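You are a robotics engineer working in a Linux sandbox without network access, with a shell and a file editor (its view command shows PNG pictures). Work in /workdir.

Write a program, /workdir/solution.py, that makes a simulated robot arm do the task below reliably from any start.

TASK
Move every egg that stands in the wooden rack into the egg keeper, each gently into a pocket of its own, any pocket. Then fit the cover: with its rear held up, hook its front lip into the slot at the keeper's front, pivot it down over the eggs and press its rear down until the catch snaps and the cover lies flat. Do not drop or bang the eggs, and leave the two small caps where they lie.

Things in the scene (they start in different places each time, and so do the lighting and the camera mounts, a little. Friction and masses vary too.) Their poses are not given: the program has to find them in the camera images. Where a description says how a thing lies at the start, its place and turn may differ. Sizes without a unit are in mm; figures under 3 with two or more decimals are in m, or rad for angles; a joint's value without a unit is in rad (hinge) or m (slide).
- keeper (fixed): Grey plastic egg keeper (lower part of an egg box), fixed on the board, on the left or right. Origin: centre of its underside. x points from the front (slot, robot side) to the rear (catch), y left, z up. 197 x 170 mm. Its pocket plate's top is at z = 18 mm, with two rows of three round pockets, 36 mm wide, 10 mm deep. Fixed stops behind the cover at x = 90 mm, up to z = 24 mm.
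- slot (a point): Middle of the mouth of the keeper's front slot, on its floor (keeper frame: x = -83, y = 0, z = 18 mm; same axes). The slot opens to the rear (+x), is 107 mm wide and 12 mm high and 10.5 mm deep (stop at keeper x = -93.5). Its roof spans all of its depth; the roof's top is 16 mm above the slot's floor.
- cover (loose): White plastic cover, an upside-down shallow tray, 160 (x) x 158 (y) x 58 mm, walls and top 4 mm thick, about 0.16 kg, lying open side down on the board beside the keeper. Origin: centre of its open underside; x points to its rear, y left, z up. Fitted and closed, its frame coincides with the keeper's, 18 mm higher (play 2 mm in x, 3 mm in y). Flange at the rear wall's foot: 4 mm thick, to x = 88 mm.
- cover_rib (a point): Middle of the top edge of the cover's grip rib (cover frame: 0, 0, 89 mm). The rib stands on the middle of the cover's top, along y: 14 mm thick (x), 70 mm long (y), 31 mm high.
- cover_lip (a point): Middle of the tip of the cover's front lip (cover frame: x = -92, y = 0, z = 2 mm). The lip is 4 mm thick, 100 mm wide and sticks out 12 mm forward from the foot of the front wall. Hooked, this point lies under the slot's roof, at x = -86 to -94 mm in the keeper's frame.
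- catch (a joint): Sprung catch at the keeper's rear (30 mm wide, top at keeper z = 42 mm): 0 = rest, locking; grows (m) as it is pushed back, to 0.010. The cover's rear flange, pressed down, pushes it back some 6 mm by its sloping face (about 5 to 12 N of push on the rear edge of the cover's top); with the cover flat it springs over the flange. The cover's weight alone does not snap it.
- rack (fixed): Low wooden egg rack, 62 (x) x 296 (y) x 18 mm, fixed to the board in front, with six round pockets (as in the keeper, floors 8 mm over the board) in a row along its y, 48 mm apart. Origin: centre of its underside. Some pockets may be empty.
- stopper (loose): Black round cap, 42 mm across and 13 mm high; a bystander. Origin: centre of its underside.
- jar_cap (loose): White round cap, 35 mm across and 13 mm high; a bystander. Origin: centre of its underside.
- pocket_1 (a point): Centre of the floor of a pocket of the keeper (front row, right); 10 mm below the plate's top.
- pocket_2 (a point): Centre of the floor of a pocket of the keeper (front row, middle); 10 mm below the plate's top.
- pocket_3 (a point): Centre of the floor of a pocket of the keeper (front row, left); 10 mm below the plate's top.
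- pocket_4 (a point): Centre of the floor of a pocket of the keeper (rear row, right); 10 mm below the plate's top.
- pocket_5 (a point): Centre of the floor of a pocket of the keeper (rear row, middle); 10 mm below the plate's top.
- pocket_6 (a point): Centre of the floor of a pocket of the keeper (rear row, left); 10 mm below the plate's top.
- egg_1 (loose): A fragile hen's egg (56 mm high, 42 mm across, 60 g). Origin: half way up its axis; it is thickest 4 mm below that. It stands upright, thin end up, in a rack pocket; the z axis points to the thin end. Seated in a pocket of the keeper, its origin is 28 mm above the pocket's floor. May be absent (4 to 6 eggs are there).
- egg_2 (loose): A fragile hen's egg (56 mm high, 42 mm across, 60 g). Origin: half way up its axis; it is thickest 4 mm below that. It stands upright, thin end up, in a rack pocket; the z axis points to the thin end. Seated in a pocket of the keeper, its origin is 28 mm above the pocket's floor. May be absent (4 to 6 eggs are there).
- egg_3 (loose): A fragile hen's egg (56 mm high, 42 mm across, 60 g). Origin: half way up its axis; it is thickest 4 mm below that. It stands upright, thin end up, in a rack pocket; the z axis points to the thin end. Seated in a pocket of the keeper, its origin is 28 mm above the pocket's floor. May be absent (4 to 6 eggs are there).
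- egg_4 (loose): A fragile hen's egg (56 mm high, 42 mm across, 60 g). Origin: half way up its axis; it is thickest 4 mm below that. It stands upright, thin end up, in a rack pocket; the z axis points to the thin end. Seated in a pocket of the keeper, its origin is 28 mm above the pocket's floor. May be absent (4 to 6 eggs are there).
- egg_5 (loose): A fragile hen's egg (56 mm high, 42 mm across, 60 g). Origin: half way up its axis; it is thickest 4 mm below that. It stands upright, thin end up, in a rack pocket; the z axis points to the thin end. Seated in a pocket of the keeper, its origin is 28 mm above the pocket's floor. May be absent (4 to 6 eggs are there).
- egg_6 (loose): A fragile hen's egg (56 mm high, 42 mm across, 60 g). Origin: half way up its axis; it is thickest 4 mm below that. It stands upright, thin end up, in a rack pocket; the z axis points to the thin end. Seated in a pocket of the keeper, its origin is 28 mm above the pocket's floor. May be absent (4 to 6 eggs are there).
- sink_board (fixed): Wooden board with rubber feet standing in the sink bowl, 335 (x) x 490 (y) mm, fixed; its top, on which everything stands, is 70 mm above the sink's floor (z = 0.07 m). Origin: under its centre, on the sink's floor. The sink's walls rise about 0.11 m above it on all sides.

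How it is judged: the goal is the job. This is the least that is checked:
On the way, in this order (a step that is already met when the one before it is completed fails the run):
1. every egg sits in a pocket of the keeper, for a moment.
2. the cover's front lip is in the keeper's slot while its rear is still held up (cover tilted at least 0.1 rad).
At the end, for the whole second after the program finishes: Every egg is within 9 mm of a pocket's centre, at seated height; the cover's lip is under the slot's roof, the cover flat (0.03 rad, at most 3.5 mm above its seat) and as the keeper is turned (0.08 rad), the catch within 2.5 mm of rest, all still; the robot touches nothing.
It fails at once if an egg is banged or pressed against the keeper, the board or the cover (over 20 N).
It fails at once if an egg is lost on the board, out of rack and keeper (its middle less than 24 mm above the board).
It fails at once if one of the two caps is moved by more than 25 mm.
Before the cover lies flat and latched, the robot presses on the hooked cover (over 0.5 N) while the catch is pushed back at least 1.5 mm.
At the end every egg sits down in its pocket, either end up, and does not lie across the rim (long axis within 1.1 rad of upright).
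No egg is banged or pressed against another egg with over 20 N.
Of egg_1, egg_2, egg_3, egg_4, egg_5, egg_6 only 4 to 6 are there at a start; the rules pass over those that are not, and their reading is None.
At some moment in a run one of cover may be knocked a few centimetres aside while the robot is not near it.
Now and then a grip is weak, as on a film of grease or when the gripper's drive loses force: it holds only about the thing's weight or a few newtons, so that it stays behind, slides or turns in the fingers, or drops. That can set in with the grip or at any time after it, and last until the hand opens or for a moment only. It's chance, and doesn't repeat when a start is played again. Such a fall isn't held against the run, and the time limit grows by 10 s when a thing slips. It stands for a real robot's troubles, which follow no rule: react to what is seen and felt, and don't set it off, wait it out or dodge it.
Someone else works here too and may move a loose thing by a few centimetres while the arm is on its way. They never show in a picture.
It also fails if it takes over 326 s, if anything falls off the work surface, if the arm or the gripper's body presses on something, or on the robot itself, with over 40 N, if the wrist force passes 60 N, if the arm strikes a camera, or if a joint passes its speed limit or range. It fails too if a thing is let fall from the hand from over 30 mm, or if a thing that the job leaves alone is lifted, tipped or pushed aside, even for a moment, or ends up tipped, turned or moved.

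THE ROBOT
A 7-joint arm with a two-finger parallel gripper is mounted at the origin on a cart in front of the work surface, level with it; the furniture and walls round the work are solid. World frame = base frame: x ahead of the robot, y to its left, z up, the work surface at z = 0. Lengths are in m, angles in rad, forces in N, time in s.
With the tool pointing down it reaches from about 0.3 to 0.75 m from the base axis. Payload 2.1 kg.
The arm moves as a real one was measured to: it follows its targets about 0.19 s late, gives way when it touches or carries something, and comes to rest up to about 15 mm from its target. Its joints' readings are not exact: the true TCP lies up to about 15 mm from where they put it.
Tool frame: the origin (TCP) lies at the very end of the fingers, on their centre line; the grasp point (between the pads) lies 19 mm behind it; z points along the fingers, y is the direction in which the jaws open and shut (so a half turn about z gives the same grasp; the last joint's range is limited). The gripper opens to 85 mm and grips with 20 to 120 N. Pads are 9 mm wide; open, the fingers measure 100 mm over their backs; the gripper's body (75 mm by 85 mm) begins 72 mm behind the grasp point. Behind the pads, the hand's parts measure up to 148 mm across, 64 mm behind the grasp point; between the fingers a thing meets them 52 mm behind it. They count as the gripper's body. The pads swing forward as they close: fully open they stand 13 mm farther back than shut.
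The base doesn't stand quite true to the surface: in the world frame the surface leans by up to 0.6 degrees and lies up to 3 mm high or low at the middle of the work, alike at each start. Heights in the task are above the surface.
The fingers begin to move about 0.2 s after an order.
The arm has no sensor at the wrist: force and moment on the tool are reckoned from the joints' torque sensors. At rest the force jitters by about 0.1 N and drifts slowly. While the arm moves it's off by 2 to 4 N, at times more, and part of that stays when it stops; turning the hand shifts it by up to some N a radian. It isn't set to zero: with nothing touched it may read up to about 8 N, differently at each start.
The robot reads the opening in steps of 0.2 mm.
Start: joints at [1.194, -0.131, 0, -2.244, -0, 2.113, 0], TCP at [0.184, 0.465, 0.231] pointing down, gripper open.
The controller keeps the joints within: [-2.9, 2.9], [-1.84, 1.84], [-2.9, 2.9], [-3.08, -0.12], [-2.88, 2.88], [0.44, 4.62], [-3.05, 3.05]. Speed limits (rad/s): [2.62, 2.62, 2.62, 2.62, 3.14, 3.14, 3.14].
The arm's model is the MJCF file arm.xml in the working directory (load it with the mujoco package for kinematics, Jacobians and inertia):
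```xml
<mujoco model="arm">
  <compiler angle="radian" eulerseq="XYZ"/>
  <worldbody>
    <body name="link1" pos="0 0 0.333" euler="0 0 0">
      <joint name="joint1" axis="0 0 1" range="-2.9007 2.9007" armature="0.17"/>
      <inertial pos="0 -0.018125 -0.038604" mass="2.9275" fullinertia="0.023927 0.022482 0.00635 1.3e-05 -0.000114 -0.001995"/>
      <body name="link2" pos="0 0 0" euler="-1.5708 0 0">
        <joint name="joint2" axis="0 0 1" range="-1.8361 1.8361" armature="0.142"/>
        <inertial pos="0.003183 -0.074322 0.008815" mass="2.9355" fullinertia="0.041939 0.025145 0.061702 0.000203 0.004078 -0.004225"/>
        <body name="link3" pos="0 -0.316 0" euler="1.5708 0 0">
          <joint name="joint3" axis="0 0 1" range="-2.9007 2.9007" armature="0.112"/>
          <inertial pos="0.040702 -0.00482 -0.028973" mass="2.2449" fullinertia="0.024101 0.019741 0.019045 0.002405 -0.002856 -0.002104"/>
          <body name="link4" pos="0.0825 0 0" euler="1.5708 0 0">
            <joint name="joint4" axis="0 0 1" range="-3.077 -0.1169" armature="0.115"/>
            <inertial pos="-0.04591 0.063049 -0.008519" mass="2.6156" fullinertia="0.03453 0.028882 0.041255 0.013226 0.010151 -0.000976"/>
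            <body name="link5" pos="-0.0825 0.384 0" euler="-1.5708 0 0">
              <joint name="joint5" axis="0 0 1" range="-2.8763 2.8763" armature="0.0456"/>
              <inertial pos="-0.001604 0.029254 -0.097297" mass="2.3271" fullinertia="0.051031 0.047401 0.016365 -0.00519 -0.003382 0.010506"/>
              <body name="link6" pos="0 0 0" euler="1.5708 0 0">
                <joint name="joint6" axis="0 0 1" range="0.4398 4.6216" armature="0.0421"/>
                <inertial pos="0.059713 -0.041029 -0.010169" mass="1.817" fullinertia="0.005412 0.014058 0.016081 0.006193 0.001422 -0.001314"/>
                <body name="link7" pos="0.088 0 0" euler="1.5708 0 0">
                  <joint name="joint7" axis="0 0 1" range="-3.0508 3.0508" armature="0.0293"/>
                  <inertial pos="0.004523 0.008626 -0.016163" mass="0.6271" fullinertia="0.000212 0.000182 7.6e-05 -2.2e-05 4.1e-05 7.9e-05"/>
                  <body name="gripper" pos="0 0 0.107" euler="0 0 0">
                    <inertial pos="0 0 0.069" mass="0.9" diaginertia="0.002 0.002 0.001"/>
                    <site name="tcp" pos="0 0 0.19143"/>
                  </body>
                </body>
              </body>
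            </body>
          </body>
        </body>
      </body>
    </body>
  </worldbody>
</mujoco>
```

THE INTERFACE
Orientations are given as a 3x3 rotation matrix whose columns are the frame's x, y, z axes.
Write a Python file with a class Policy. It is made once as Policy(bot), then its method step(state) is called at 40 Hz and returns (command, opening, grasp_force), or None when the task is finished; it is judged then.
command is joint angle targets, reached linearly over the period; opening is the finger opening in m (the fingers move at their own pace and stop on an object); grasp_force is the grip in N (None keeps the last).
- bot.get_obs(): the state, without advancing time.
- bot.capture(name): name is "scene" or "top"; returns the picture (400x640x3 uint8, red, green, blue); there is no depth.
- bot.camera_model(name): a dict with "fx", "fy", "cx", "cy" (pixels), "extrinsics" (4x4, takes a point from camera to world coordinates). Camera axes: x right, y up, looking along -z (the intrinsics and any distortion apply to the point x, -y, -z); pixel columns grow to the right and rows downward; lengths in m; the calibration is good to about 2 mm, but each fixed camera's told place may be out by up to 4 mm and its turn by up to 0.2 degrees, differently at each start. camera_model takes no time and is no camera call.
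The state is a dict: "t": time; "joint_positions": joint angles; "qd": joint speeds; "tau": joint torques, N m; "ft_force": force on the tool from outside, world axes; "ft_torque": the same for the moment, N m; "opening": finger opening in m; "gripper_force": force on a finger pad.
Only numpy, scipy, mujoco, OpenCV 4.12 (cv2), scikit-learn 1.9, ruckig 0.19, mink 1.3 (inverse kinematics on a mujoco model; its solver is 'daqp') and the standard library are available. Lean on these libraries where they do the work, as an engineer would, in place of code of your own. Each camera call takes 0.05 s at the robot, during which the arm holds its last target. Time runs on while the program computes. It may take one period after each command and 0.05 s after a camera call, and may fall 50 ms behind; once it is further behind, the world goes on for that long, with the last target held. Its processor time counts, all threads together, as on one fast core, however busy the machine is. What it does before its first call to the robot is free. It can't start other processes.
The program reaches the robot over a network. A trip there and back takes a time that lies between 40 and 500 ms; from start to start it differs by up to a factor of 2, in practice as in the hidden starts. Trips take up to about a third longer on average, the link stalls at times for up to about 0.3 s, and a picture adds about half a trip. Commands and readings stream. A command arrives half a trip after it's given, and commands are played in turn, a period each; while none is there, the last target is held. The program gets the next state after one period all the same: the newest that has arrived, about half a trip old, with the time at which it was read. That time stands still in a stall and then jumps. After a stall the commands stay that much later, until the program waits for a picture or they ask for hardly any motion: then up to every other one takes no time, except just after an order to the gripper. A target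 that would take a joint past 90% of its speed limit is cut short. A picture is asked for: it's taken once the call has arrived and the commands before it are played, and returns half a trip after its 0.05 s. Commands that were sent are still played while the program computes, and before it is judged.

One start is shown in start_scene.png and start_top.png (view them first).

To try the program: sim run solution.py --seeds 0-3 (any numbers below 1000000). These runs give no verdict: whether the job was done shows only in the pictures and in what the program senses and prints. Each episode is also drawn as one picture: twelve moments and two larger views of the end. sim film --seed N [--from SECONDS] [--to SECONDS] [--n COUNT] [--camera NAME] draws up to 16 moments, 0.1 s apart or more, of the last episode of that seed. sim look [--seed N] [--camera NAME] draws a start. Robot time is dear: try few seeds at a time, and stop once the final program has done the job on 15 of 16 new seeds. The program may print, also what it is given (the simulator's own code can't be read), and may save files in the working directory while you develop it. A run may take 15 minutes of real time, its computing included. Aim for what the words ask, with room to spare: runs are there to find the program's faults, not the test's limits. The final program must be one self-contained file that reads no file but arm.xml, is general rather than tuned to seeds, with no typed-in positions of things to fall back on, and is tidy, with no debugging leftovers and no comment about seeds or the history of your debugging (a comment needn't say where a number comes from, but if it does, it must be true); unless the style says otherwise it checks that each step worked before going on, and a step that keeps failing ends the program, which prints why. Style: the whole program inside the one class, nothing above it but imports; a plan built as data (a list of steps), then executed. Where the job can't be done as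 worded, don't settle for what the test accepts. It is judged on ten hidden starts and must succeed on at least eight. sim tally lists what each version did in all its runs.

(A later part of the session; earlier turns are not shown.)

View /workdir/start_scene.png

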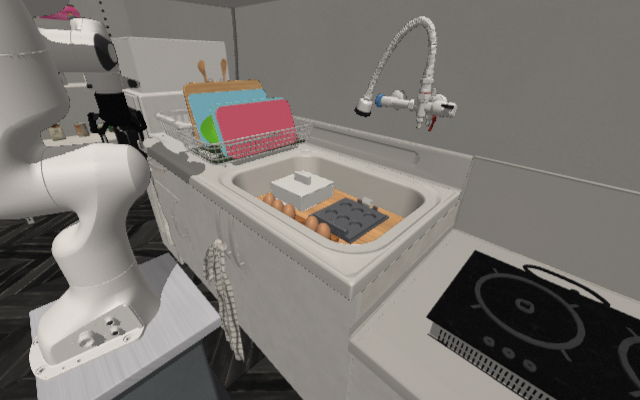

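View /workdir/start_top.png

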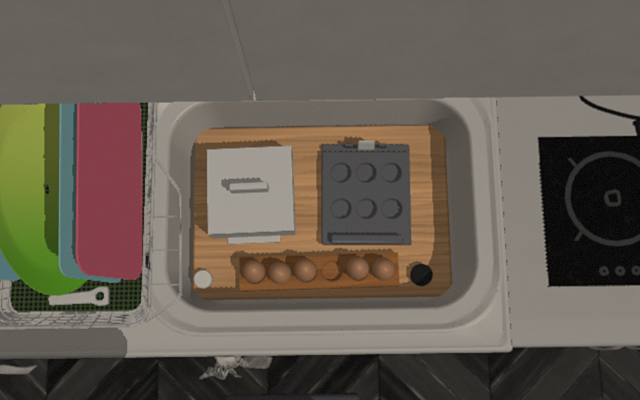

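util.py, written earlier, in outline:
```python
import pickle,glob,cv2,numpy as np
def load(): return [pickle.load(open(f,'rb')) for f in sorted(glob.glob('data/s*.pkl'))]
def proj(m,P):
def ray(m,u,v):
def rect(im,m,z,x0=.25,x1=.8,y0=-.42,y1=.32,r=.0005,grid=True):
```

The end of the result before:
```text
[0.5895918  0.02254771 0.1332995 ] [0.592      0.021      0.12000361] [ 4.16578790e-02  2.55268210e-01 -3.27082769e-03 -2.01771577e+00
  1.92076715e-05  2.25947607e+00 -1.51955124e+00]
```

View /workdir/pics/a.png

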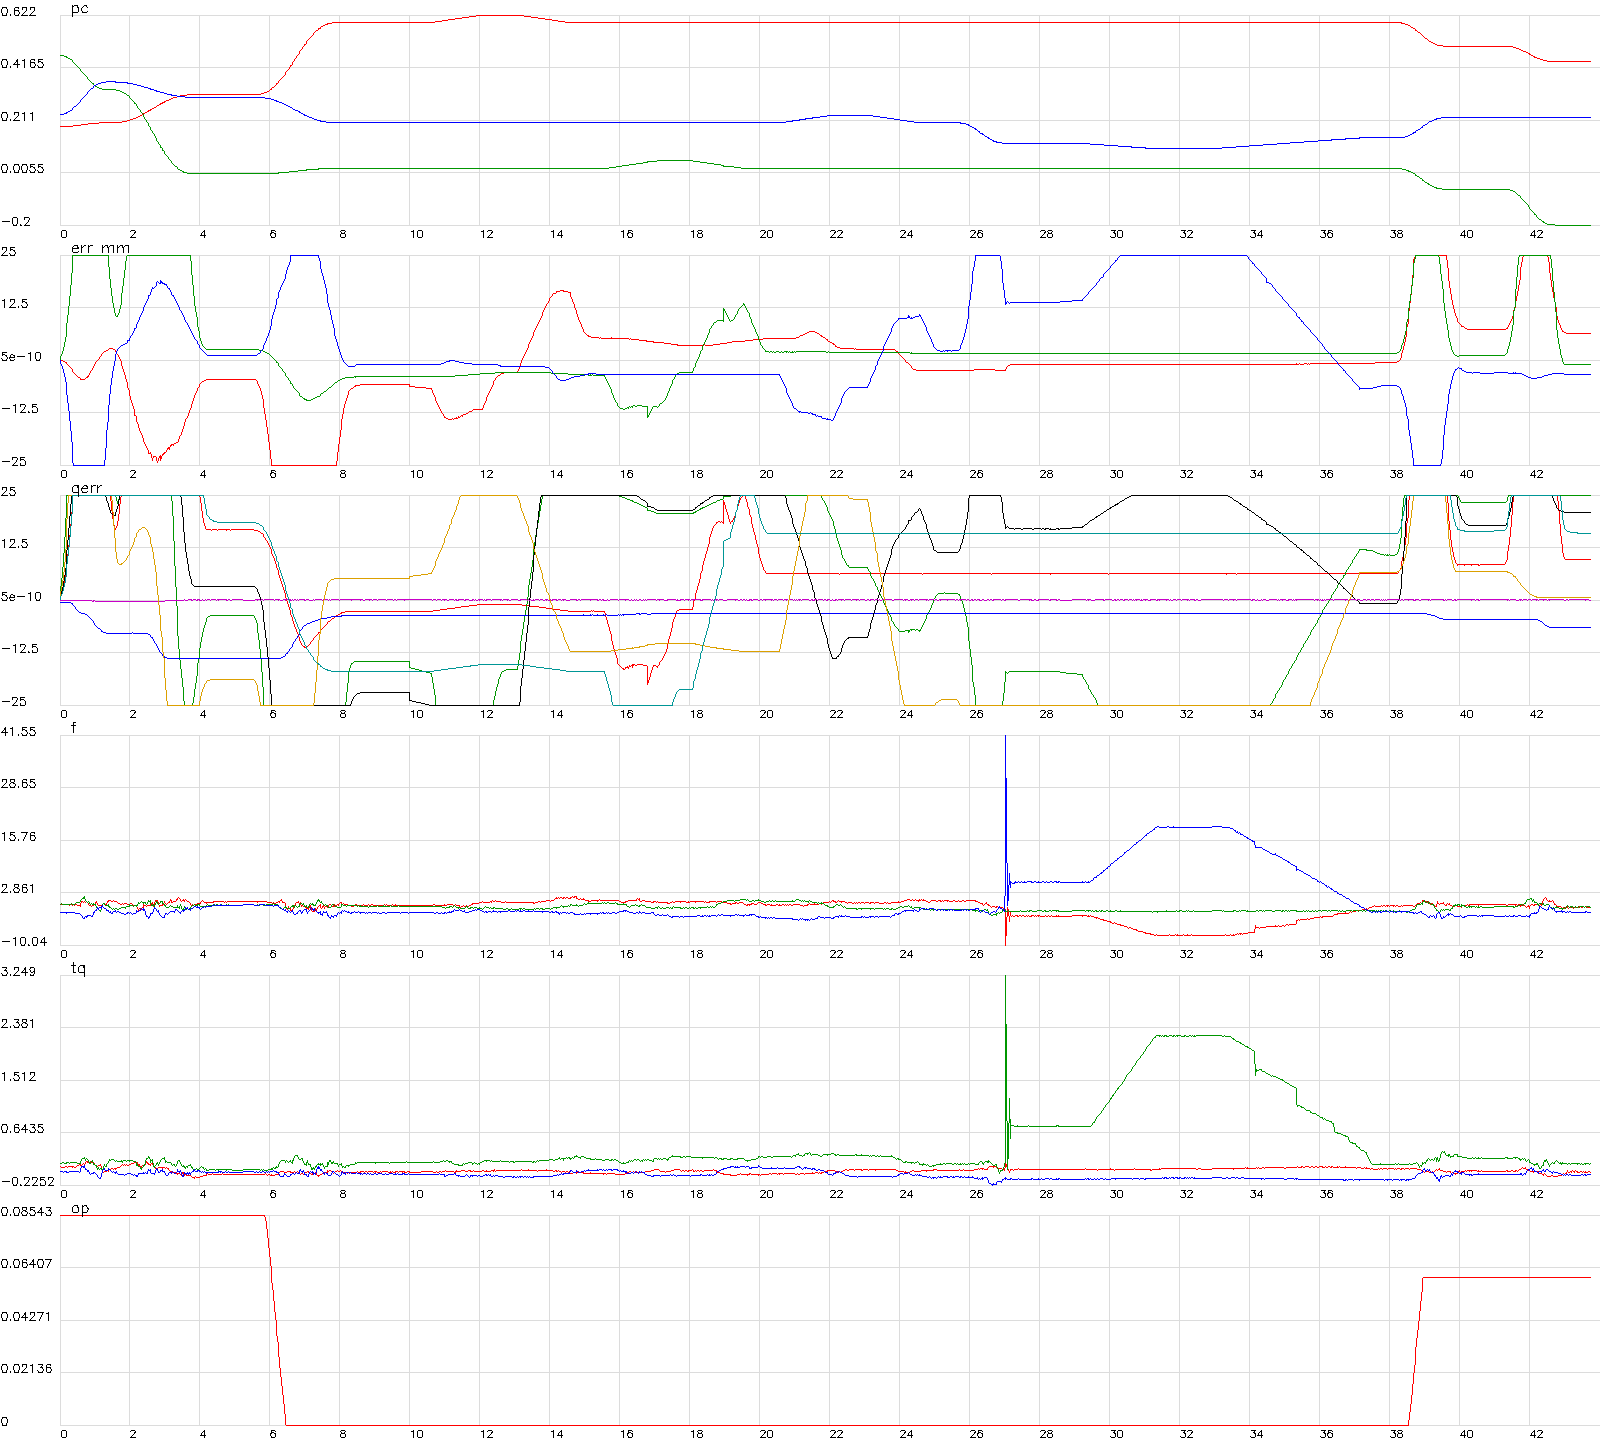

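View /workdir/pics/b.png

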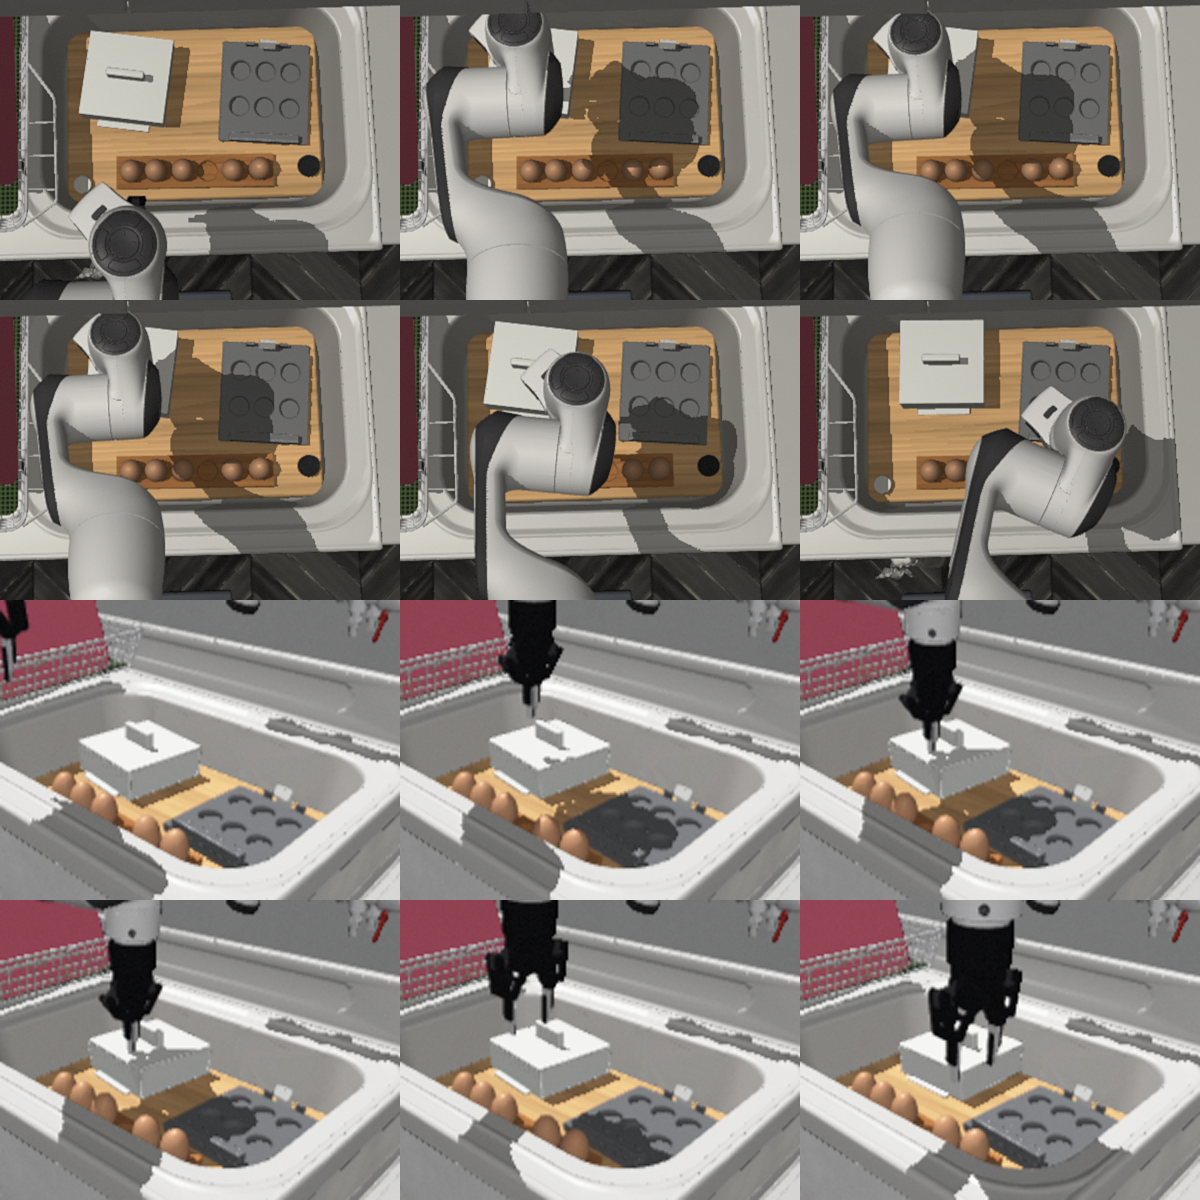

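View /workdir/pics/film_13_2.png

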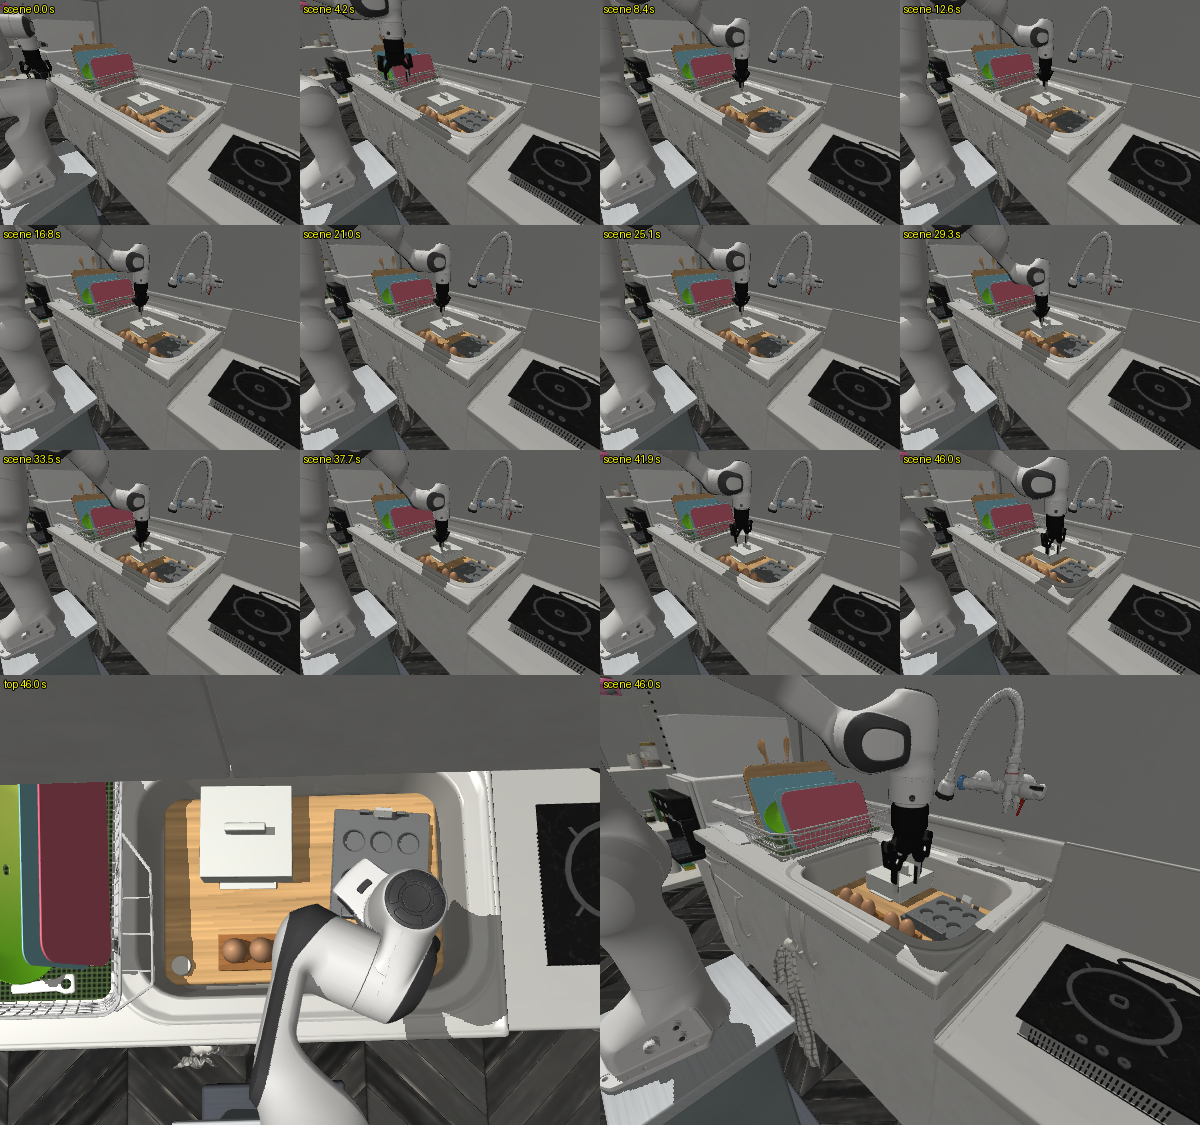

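```bash
cd /workdir; cat > a2.py <<'E'
from util import *
import mujoco
from scipy.signal import savgol_filter as sg
L,P=pickle.load(open('data/e1.pkl','rb'))
G={k:np.array([l[k] for l in L]) for k in L[0]}
m=mujoco.MjModel.from_xml_path('arm.xml');d=mujoco.MjData(m)
q=G['joint_positions'];qd=G['qd'];qdd=sg(qd,7,2,deriv=1,delta=.025,axis=0);N=len(q)
J=np.zeros((N,6,7));I=np.zeros((N,7));gr=np.zeros((N,7))
for i in range(N):
    d.qpos[:]=q[i];d.qvel[:]=0;mujoco.mj_forward(m,d);gr[i]=d.qfrc_bias
    d.qvel[:]=qd[i];mujoco.mj_forward(m,d);M=np.zeros((7,7));mujoco.mj_mulM(m,d,I[i],qdd[i]);I[i]+=d.qfrc_bias-gr[i]
    mujoco.mj_jac(m,d,J[i,:3],J[i,3:],d.xpos[-1],m.nbody-1)
plot(G['t'],[('tau-g',np.clip(G['tau']-gr,-3,3)),('dt',np.diff(G['t'],prepend=0).clip(0,.2))]+[('qe%d'%j,np.c_[np.clip(G['qc']-q,-.06,.06)[:,j],qd[:,j].clip(-.06,.06)]) for j in (0,1,3,5,6)],'pics/a.png')
Kq=np.array([40,30,50,25,35,25,10.]);Kd=np.array([4,6,5,5,3,2,1.])
for kx in (400,750):
  for dl in range(2,12,1):
    e=np.roll(G['qc'],dl,0)-q
    JJ=lambda k,v:np.einsum('nij,i,nik,nk->nj',J,np.array(k,float),J,v)
    T=Kq*e+JJ([kx]*3+[15]*3,e)-Kd*qd-JJ([37]*3+[2]*3,qd)-I
    o=[]
    for j in(0,1,3,5,6):
        s=(abs(qd[:,j])>.01)&((G['t']<26.5)|(G['t']>38))&(np.arange(N)>20)
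        A=np.c_[np.sign(qd[s,j]),qd[s,j],np.ones(s.sum())];c=np.linalg.lstsq(A,T[s,j])[0];o.append(np.r_[c,(A@c-T[s,j]).std()].round(2).tolist())
    print(kx,dl,o)
a,b=np.searchsorted(G['t'],[28.5,32.5]);de=(G['qc']-q)[b]-(G['qc']-q)[a];print(G['tau'][b]-G['tau'][a],[Kq*de+J[a].T@(np.array([k]*3+[15]*3)*(J[a]@de)) for k in(400,750)])
E
python a2.py
```

View /workdir/pics/a.png

```text
400 2 [[2.05, 14.42, -0.63, 2.43], [1.75, 11.56, -0.84, 2.35], [1.02, 8.7, 0.59, 1.55], [0.87, 5.84, 0.3, 0.61], [0.39, 2.99, 0.05, 0.42]]
400 3 [[1.9, 13.01, -0.53, 2.08], [1.66, 10.59, -0.82, 2.04], [1.0, 7.85, 0.56, 1.36], [0.84, 5.27, 0.27, 0.53], [0.39, 2.69, 0.06, 0.35]]
400 4 [[1.76, 11.54, -0.44, 1.75], [1.57, 9.56, -0.8, 1.74], [0.99, 6.98, 0.53, 1.17], [0.81, 4.68, 0.24, 0.45], [0.39, 2.39, 0.06, 0.3]]
400 5 [[1.62, 10.02, -0.35, 1.44], [1.48, 8.46, -0.77, 1.45], [0.98, 6.09, 0.51, 0.99], [0.78, 4.07, 0.22, 0.38], [0.39, 2.08, 0.06, 0.24]]
400 6 [[1.49, 8.46, -0.27, 1.15], [1.41, 7.3, -0.75, 1.18], [0.97, 5.17, 0.48, 0.8], [0.75, 3.44, 0.19, 0.31], [0.39, 1.77, 0.06, 0.19]]
400 7 [[1.36, 6.84, -0.19, 0.88], [1.33, 6.08, -0.72, 0.91], [0.97, 4.24, 0.46, 0.62], [0.72, 2.8, 0.17, 0.24], [0.39, 1.44, 0.06, 0.14]]
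400 8 [[1.23, 5.19, -0.11, 0.64], [1.27, 4.8, -0.69, 0.66], [0.96, 3.3, 0.44, 0.45], [0.69, 2.14, 0.14, 0.18], [0.4, 1.11, 0.06, 0.1]]
400 9 [[1.1, 3.5, -0.04, 0.44], [1.21, 3.46, -0.66, 0.44], [0.96, 2.34, 0.42, 0.27], [0.67, 1.47, 0.12, 0.11], [0.4, 0.78, 0.06, 0.07]]
400 10 [[0.98, 1.78, 0.03, 0.33], [1.15, 2.07, -0.63, 0.27], [0.96, 1.38, 0.4, 0.12], [0.64, 0.79, 0.1, 0.06], [0.41, 0.44, 0.06, 0.04]]
400 11 [[0.86, 0.03, 0.1, 0.34], [1.1, 0.63, -0.6, 0.25], [0.97, 0.41, 0.38, 0.11], [0.62, 0.1, 0.08, 0.04], [0.41, 0.09, 0.05, 0.03]]
750 2 [[4.04, 23.58, -1.16, 4.54], [2.89, 20.39, -1.55, 4.59], [1.46, 13.76, 1.0, 3.33], [1.11, 8.49, 0.52, 1.46], [0.39, 2.99, 0.05, 0.42]]
750 3 [[3.79, 21.55, -0.99, 4.0], [2.73, 19.03, -1.51, 4.11], [1.43, 12.56, 0.95, 3.01], [1.06, 7.8, 0.47, 1.34], [0.39, 2.69, 0.06, 0.35]]
750 4 [[3.54, 19.44, -0.83, 3.48], [2.58, 17.57, -1.46, 3.63], [1.42, 11.32, 0.91, 2.69], [1.02, 7.1, 0.42, 1.22], [0.39, 2.39, 0.06, 0.3]]
750 5 [[3.29, 17.24, -0.68, 2.98], [2.44, 16.0, -1.41, 3.17], [1.41, 10.07, 0.87, 2.38], [0.97, 6.38, 0.37, 1.1], [0.39, 2.08, 0.06, 0.24]]
750 6 [[3.05, 14.98, -0.53, 2.52], [2.31, 14.34, -1.35, 2.72], [1.4, 8.79, 0.83, 2.06], [0.92, 5.65, 0.32, 0.98], [0.39, 1.77, 0.06, 0.19]]
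750 7 [[2.82, 12.64, -0.39, 2.08], [2.19, 12.58, -1.3, 2.29], [1.4, 7.49, 0.79, 1.75], [0.87, 4.91, 0.28, 0.86], [0.39, 1.44, 0.06, 0.14]]
750 8 [[2.58, 10.24, -0.26, 1.67], [2.08, 10.72, -1.24, 1.88], [1.4, 6.18, 0.75, 1.44], [0.83, 4.15, 0.24, 0.75], [0.4, 1.11, 0.06, 0.1]]
750 9 [[2.36, 7.79, -0.13, 1.3], [1.97, 8.78, -1.18, 1.5], [1.41, 4.87, 0.72, 1.14], [0.78, 3.38, 0.2, 0.64], [0.4, 0.78, 0.06, 0.07]]
750 10 [[2.13, 5.28, -0.0, 0.98], [1.88, 6.75, -1.12, 1.14], [1.42, 3.55, 0.68, 0.84], [0.74, 2.59, 0.16, 0.53], [0.41, 0.44, 0.06, 0.04]]
750 11 [[1.91, 2.74, 0.12, 0.72], [1.79, 4.64, -1.05, 0.83], [1.43, 2.23, 0.65, 0.56], [0.7, 1.8, 0.13, 0.43], [0.41, 0.09, 0.05, 0.03]]
[-0.14309203  5.41782607 -0.12447475 -3.31404227 -0.08678358  0.24533983
 -0.05100423] [array([-2.29774198e-03,  5.45775991e+00, -1.02901329e-03, -3.40035144e+00,
       -5.84404382e-04,  3.33521772e-01,  7.64481262e-04]), array([-4.41644870e-03,  9.39814793e+00,  7.51550506e-05, -6.15556056e+00,
       -5.34130739e-04, -1.98393111e-01,  7.64481262e-04])]
```

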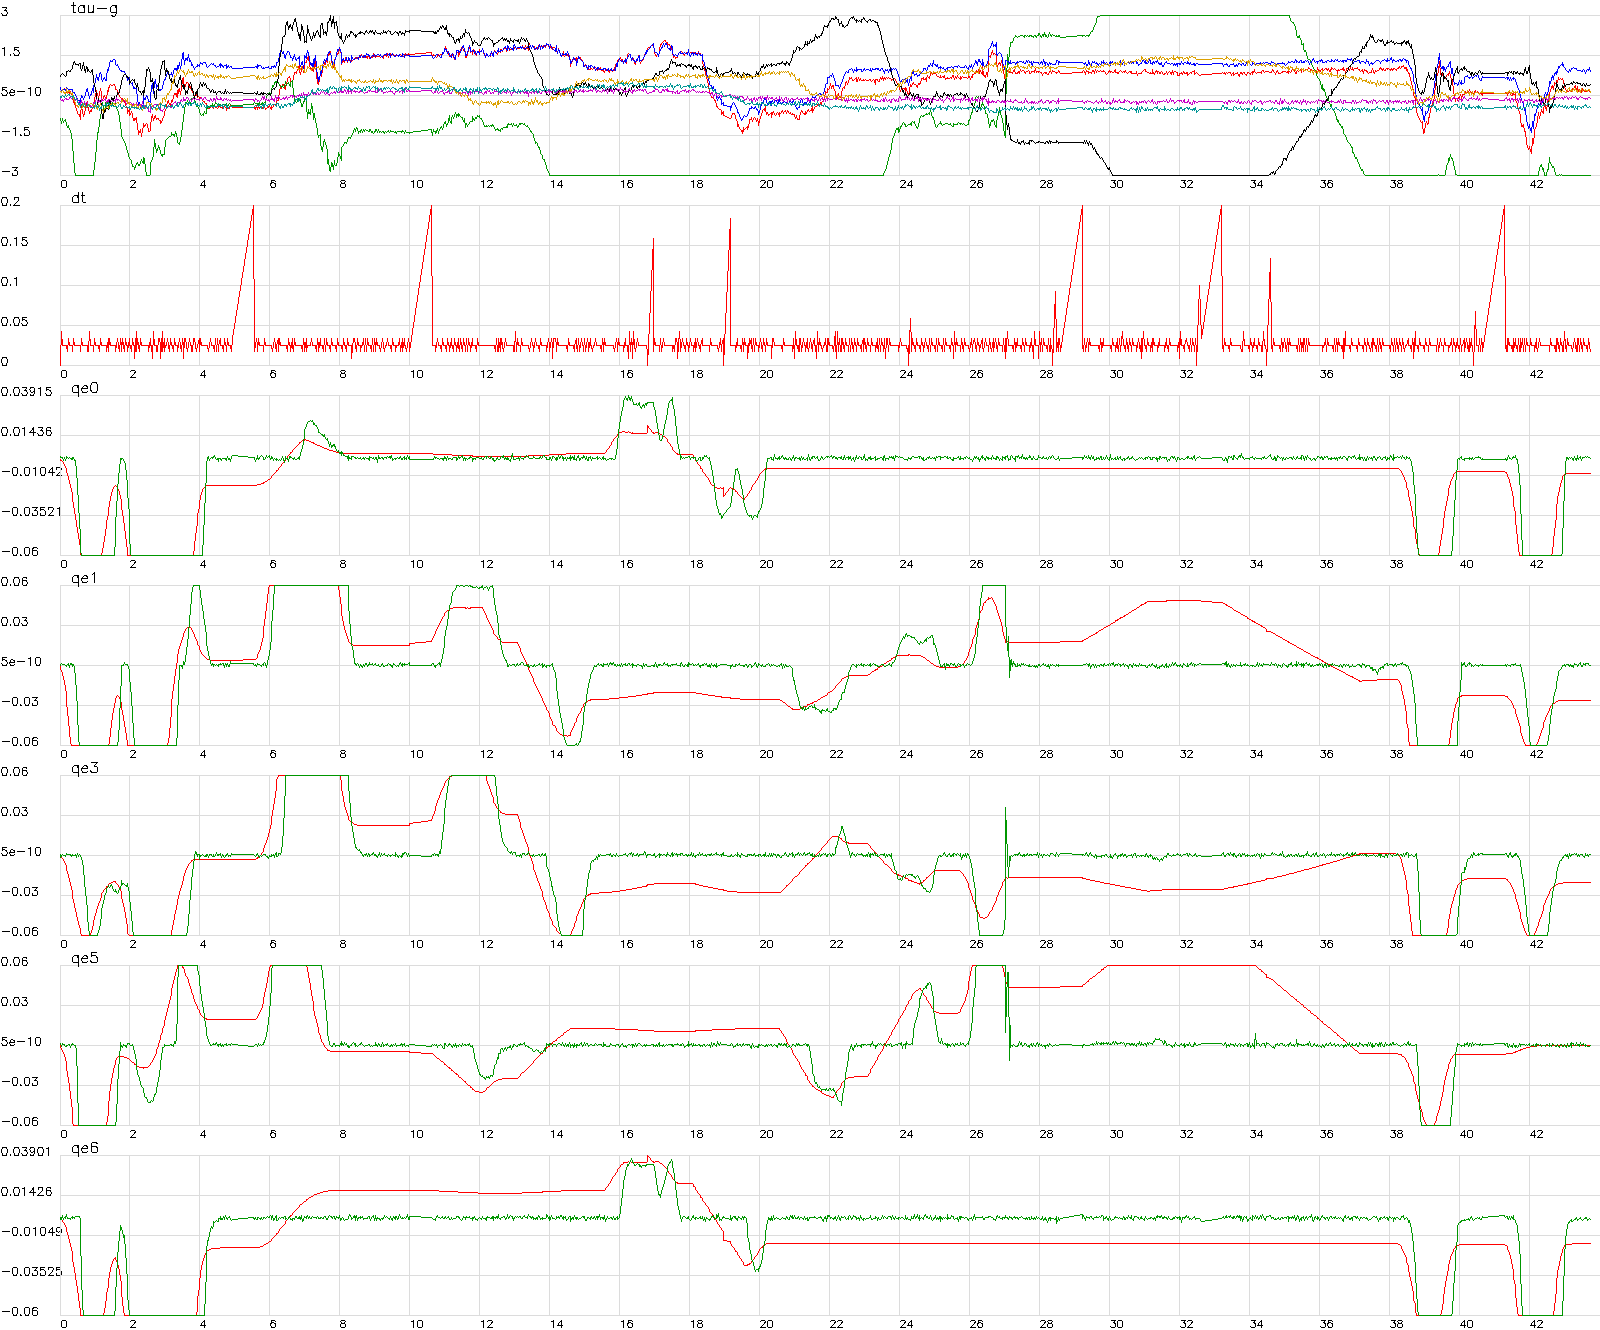

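```bash
cd /workdir; cat > solution.py <<'E'
import itertools
from collections import deque

import cv2
import mink
import mujoco
import numpy as np
from ruckig import InputParameter, OutputParameter, Result, Ruckig, Synchronization
from scipy.optimize import least_squares
from scipy.spatial.transform import Rotation


class Policy:
    """Moves the eggs from the rack into the keeper, then hooks and latches the cover.

    Things are located with the top camera. Touching the fixed keeper ties the camera's
    coordinates to the arm's own. Steps and motions are generators that yield once per
    control period; a step that goes wrong raises Policy.Failed and is tried again.
    A hand pose is (x, y, z, yaw, pitch, roll); zero angles point the fingers down with
    the jaws along x, and a positive pitch leans the hand away from the robot.
    """

    class Failed(Exception):
        """A step did not work."""

    DT = 0.025
    UP = np.array([0.0, 0.0, 1.0])
    HAND_DOWN = np.array([[0.0, 1.0, 0.0], [1.0, 0.0, 0.0], [0.0, 0.0, -1.0]])

    # The arm acts as a spring and damper, in its joints and at its flange, with dry friction.
    JOINT_SPRING = np.diag([40.0, 30, 50, 25, 35, 25, 10])
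    JOINT_DAMPER = np.diag([4.0, 6, 5, 5, 3, 2, 1])
    FLANGE_SPRING = np.diag([400.0, 400, 400, 15, 15, 15])
    FLANGE_DAMPER = np.diag([37.0, 37, 37, 2, 2, 2])
    FRICTION = np.array([0.86, 1.1, 0.9, 0.97, 0.6, 0.62, 0.41])
    TORQUE_BIAS = np.array([0.1, -0.6, 0.0, 0.38, 0.0, 0.08, 0.05])

    # Shapes in m. Boxes are (x range, y range, z range) in the thing's own frame.
    BOARD_Z = 0.07
    PLATE_Z = 0.018
    KEEPER_BOXES = [((-0.0975, 0.0953), (-0.084, 0.084), (0, 0.018))]
    KEEPER_POCKETS = [(x, y, 0.008) for x in (0.0385, -0.0315) for y in (-0.048, 0, 0.048)]
    SLOT_X = -0.083
    COVER_BOXES = [((-0.08, 0.08), (-0.079, 0.079), (0, 0.058)),
                   ((-0.092, -0.08), (-0.05, 0.05), (0, 0.004))]
    COVER_TOP = 0.058
    RACK_BOXES = [((-0.031, 0.031), (-0.148, 0.148), (0, 0.018))]
    RACK_POCKETS = [(0, y, 0.008) for y in 0.048 * (np.arange(6) - 2.5)]
    EGG_WAIST = 0.024
    EGG_WIDTH = 0.042

    def __init__(self, bot):
        cv2.setNumThreads(1)
        self.model = mujoco.MjModel.from_xml_path("arm.xml")
        self.data = mujoco.MjData(self.model)
        self.ik = mink.Configuration(self.model)
        self.reach_task = mink.FrameTask("tcp", "site", 1.0, 0.5)
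        self.elbow_task = mink.PostureTask(self.model, [0, 0, 0.3, 0, 0, 0, 0])
        self.elbow_task.set_target(np.zeros(7))
        self.ruckig = Ruckig(6, self.DT)
        self.path, self.path_out = InputParameter(6), OutputParameter(6)
        self.path.synchronization = Synchronization.Phase

        self.bot = bot
        self.state = bot.get_obs()
        q = np.array(self.state["joint_positions"])
        self.ik.update(q)
        self.path.current_position = self.pose_of(q)
        self.references = deque([q] * 30, maxlen=30)
        self.lag = 10
        self.drag = self.TORQUE_BIAS + 0.9 * np.outer([-1, 1], self.FRICTION)
        self.load = 0.0
        self.touching = False
        self.opening, self.grip_force = 0.085, 20.0
        self.offset = np.zeros(3)
        self.program = self.run()

    def step(self, state):
        self.state = state
        if next(self.program, "finished") == "finished":
            return None
        return self.servo(), self.opening, self.grip_force

    # ------------------------------------------------------------------ arm control

    @staticmethod
    def turn(angles):
        return Rotation.from_euler("ZYX", angles).as_matrix()

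    def pose_of(self, q):
        self.data.qpos[:] = q
        mujoco.mj_kinematics(self.model, self.data)
        tcp = self.data.site("tcp")
        turn = Rotation.from_matrix(tcp.xmat.reshape(3, 3) @ self.HAND_DOWN.T)
        return np.r_[tcp.xpos, turn.as_euler("ZYX")]

    def goal(self):
        """The pose that the hand is being led through now, in camera coordinates."""
        return np.array(self.path.current_position) - np.r_[self.offset, 0, 0, 0]

    def hand(self):
        """The pose that the hand was last read to have, in camera coordinates."""
        return self.pose_of(self.state["joint_positions"]) - np.r_[self.offset, 0, 0, 0]

    def servo(self):
        """Joint targets that make the soft, sticky arm follow the path."""
        pose = np.array(self.path.current_position)
        turn = mink.SO3.from_matrix(self.turn(pose[3:]) @ self.HAND_DOWN)
        self.reach_task.set_target(mink.SE3.from_rotation_and_translation(turn, pose[:3]))
        for _ in range(2):
            tasks = [self.reach_task, self.elbow_task]
            self.ik.integrate_inplace(mink.solve_ik(self.ik, tasks, 1.0, "daqp", 1e-6), 1.0)
        self.references.appendleft(self.ik.q)
        past = np.array(self.references)
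        speed = (past[0] - past[1]) / self.DT
        acceleration = (past[0] - 2 * past[1] + past[2]) / self.DT ** 2

        self.data.qpos[:] = past[0]
        mujoco.mj_forward(self.model, self.data)
        jac, inertial = np.zeros((6, 7)), np.zeros(7)
        mujoco.mj_jacBody(self.model, self.data, jac[:3], jac[3:], self.model.body("gripper").id)
        mujoco.mj_mulM(self.model, self.data, inertial, acceleration)
        spring = self.JOINT_SPRING + jac.T @ self.FLANGE_SPRING @ jac
        damper = self.JOINT_DAMPER + jac.T @ self.FLANGE_DAMPER @ jac

        # Readings are compared with the reference of one network trip ago. Fast motion shows
        # how long that is; slow, free motion shows each joint's drag in each direction.
        errors = past - self.state["joint_positions"]
        speeds = np.abs(np.diff(past, axis=0)).max(axis=1) / self.DT
        if speeds[self.lag] > 0.3:
            best = np.linalg.norm(errors[:-2], axis=1).argmin()
            self.lag += np.sign(best - self.lag)
        slow = speeds[:self.lag + 2].max() < 0.12
        error = errors[self.lag] * (slow and not self.touching)
        heading = np.clip(speed / 0.003 + np.clip(error / 0.0006, -1, 1), -1, 1)
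        shares = np.array([1 - heading, 1 + heading]) / 2
        learn = np.clip(spring @ error, -0.3, 0.3) * (np.abs(error) > 0.0005)
        self.drag += 1.2 * self.DT * shares * learn
        usual = self.TORQUE_BIAS + np.outer([-1, 1], self.FRICTION)
        self.drag = np.clip(self.drag, usual - self.FRICTION, usual + self.FRICTION)

        torque = inertial + damper @ speed + (shares * self.drag).sum(axis=0) + self.load * jac[2]
        return past[0] + np.linalg.solve(spring, torque)

    def move(self, pose, speed=0.3, blend=0.0, until=None):
        """Leads the hand to a pose, or within `blend` of it. True if `until` stopped it."""
        self.path.target_position = np.array(pose) + np.r_[self.offset, 0, 0, 0]
        self.path.max_velocity = [speed] * 3 + [min(1.0, 8 * speed)] * 3
        self.path.max_acceleration = [0.6] * 3 + [2.0] * 3
        self.path.max_jerk = [4.0] * 3 + [12.0] * 3
        while True:
            result = self.ruckig.update(self.path, self.path_out)
            self.path_out.pass_to_input(self.path)
            yield
            if until and until():
                self.path.current_velocity = self.path.current_acceleration = [0.0] * 6
                return True
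            if result != Result.Working or np.linalg.norm(self.goal()[:3] - pose[:3]) < blend:
                return False

    def wait(self, seconds):
        for _ in range(round(seconds / self.DT)):
            yield

    def catch_up(self):
        """Waits until the readings show the effect of the last command."""
        yield from self.wait((self.lag + 4) * self.DT)

    def settle(self, tolerance=0.0008):
        """Waits, for a limited time, until the hand is at its goal."""
        yield from self.catch_up()
        for _ in range(60):
            if np.abs(self.hand() - self.goal())[:3].max() < tolerance:
                return
            yield
E
cat > sur.py <<'E'
import numpy as np, mujoco, sys, time
from util import plot
from solution import Policy
class Bot:
    def __init__(s,seed):
        r=np.random.default_rng(seed);s.r=r
        s.m=m=mujoco.MjModel.from_xml_path('arm.xml');m.opt.timestep=.0025/2;m.opt.gravity[:]=0;m.opt.noslip_iterations=5
        m.dof_frictionloss[:]=Policy.FRICTION*r.uniform(.75,1.3,7);s.b=Policy.TORQUE_BIAS+r.normal(0,.15,7)*Policy.FRICTION
        s.d=mujoco.MjData(m);s.d.qpos[:]=[1.194,-.131,0,-2.244,0,2.113,0];s.c=s.d.qpos.copy();s.Q=[s.c]*int(r.integers(6,15))
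    def get_obs(s): return dict(t=s.d.time,joint_positions=s.d.qpos+s.r.normal(0,1e-5,7),qd=s.d.qvel.copy())
    def go(s,c):
        s.Q.append(c);c=s.Q.pop(0);J=np.zeros((6,7));P=Policy
        for i in range(20):
            mujoco.mj_step1(s.m,s.d);mujoco.mj_jacBody(s.m,s.d,J[:3],J[3:],8)
            s.d.qfrc_applied[:]=(P.JOINT_SPRING+J.T@P.FLANGE_SPRING@J)@(s.c+(c-s.c)*(i+1)/20-s.d.qpos)-(P.JOINT_DAMPER+J.T@P.FLANGE_DAMPER@J)@s.d.qvel-s.b
            mujoco.mj_step2(s.m,s.d)
        s.c=c
class T(Policy):
    def run(s):
        s.rep=[]
        yield from s.move([.2,.3,.36,-1.19,0,0],blend=.08)
        yield from s.move([.33,0,.28,0,0,0],blend=.08)
        for k in range(3):
          for p in([.62,.03*k,.15,0.05,0,0],[.44,-.2+.05*k,.15,0,.2,0]):
            p=np.array(p)
            yield from s.move(p+[0,0,.04,0,0,0],blend=.02);yield from s.move(p,.1);t=s.state['t'];yield from s.settle();s.rep.append(round(s.state['t']-t,1))
            yield from s.move(p-[0,0,.045,0,0,0],.04);yield from s.settle();s.rep.append(round(s.state['t']-t,1))
            yield from s.move(p+[0,0,.04,0,0,0],.1,blend=.02)
for seed in range(4):
    b=Bot(seed);p=T(b);L=[];t0=time.time()
    while (c:=p.step(b.get_obs())) is not None:
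        b.go(c[0]);L.append((b.d.time,p.goal(),p.pose_of(b.d.qpos),p.lag,c[0]-p.references[0]))
    d=len(b.Q);t,g,h,lag,u=map(np.array,zip(*L));e=(h-np.roll(g,d,0))*1000;e[:d]=0
    print(d,p.lag,p.rep,(time.time()-t0)/len(L))
    if seed==0: PL=[('g',g[:,:3]),('u',u)];t_=t
    PL.append(('e',np.array([np.interp(t_,t,x) for x in e[:,:3].clip(-5,5).T]).T))
plot(t_,PL,'pics/a.png')
E
python sur.py
```

View /workdir/pics/a.png

```text
12 12 [0.6, 2.5, 1.0, 2.8, 1.1, 3.0, 1.2, 3.8, 0.5, 3.1, 1.1, 4.4] 0.0018553934731398703
7 7 [0.3, 2.0, 0.3, 2.0, 0.6, 2.2, 0.3, 2.0, 0.3, 2.0, 0.3, 2.0] 0.0018291721172301546
14 13 [0.7, 2.6, 0.7, 2.5, 0.7, 3.4, 1.3, 4.1, 0.6, 3.9, 1.9, 5.2] 0.0018362243400093026
7 7 [0.7, 2.3, 0.4, 2.0, 0.3, 2.0, 0.3, 2.0, 0.3, 2.0, 0.3, 2.4] 0.0019487020764155246
```

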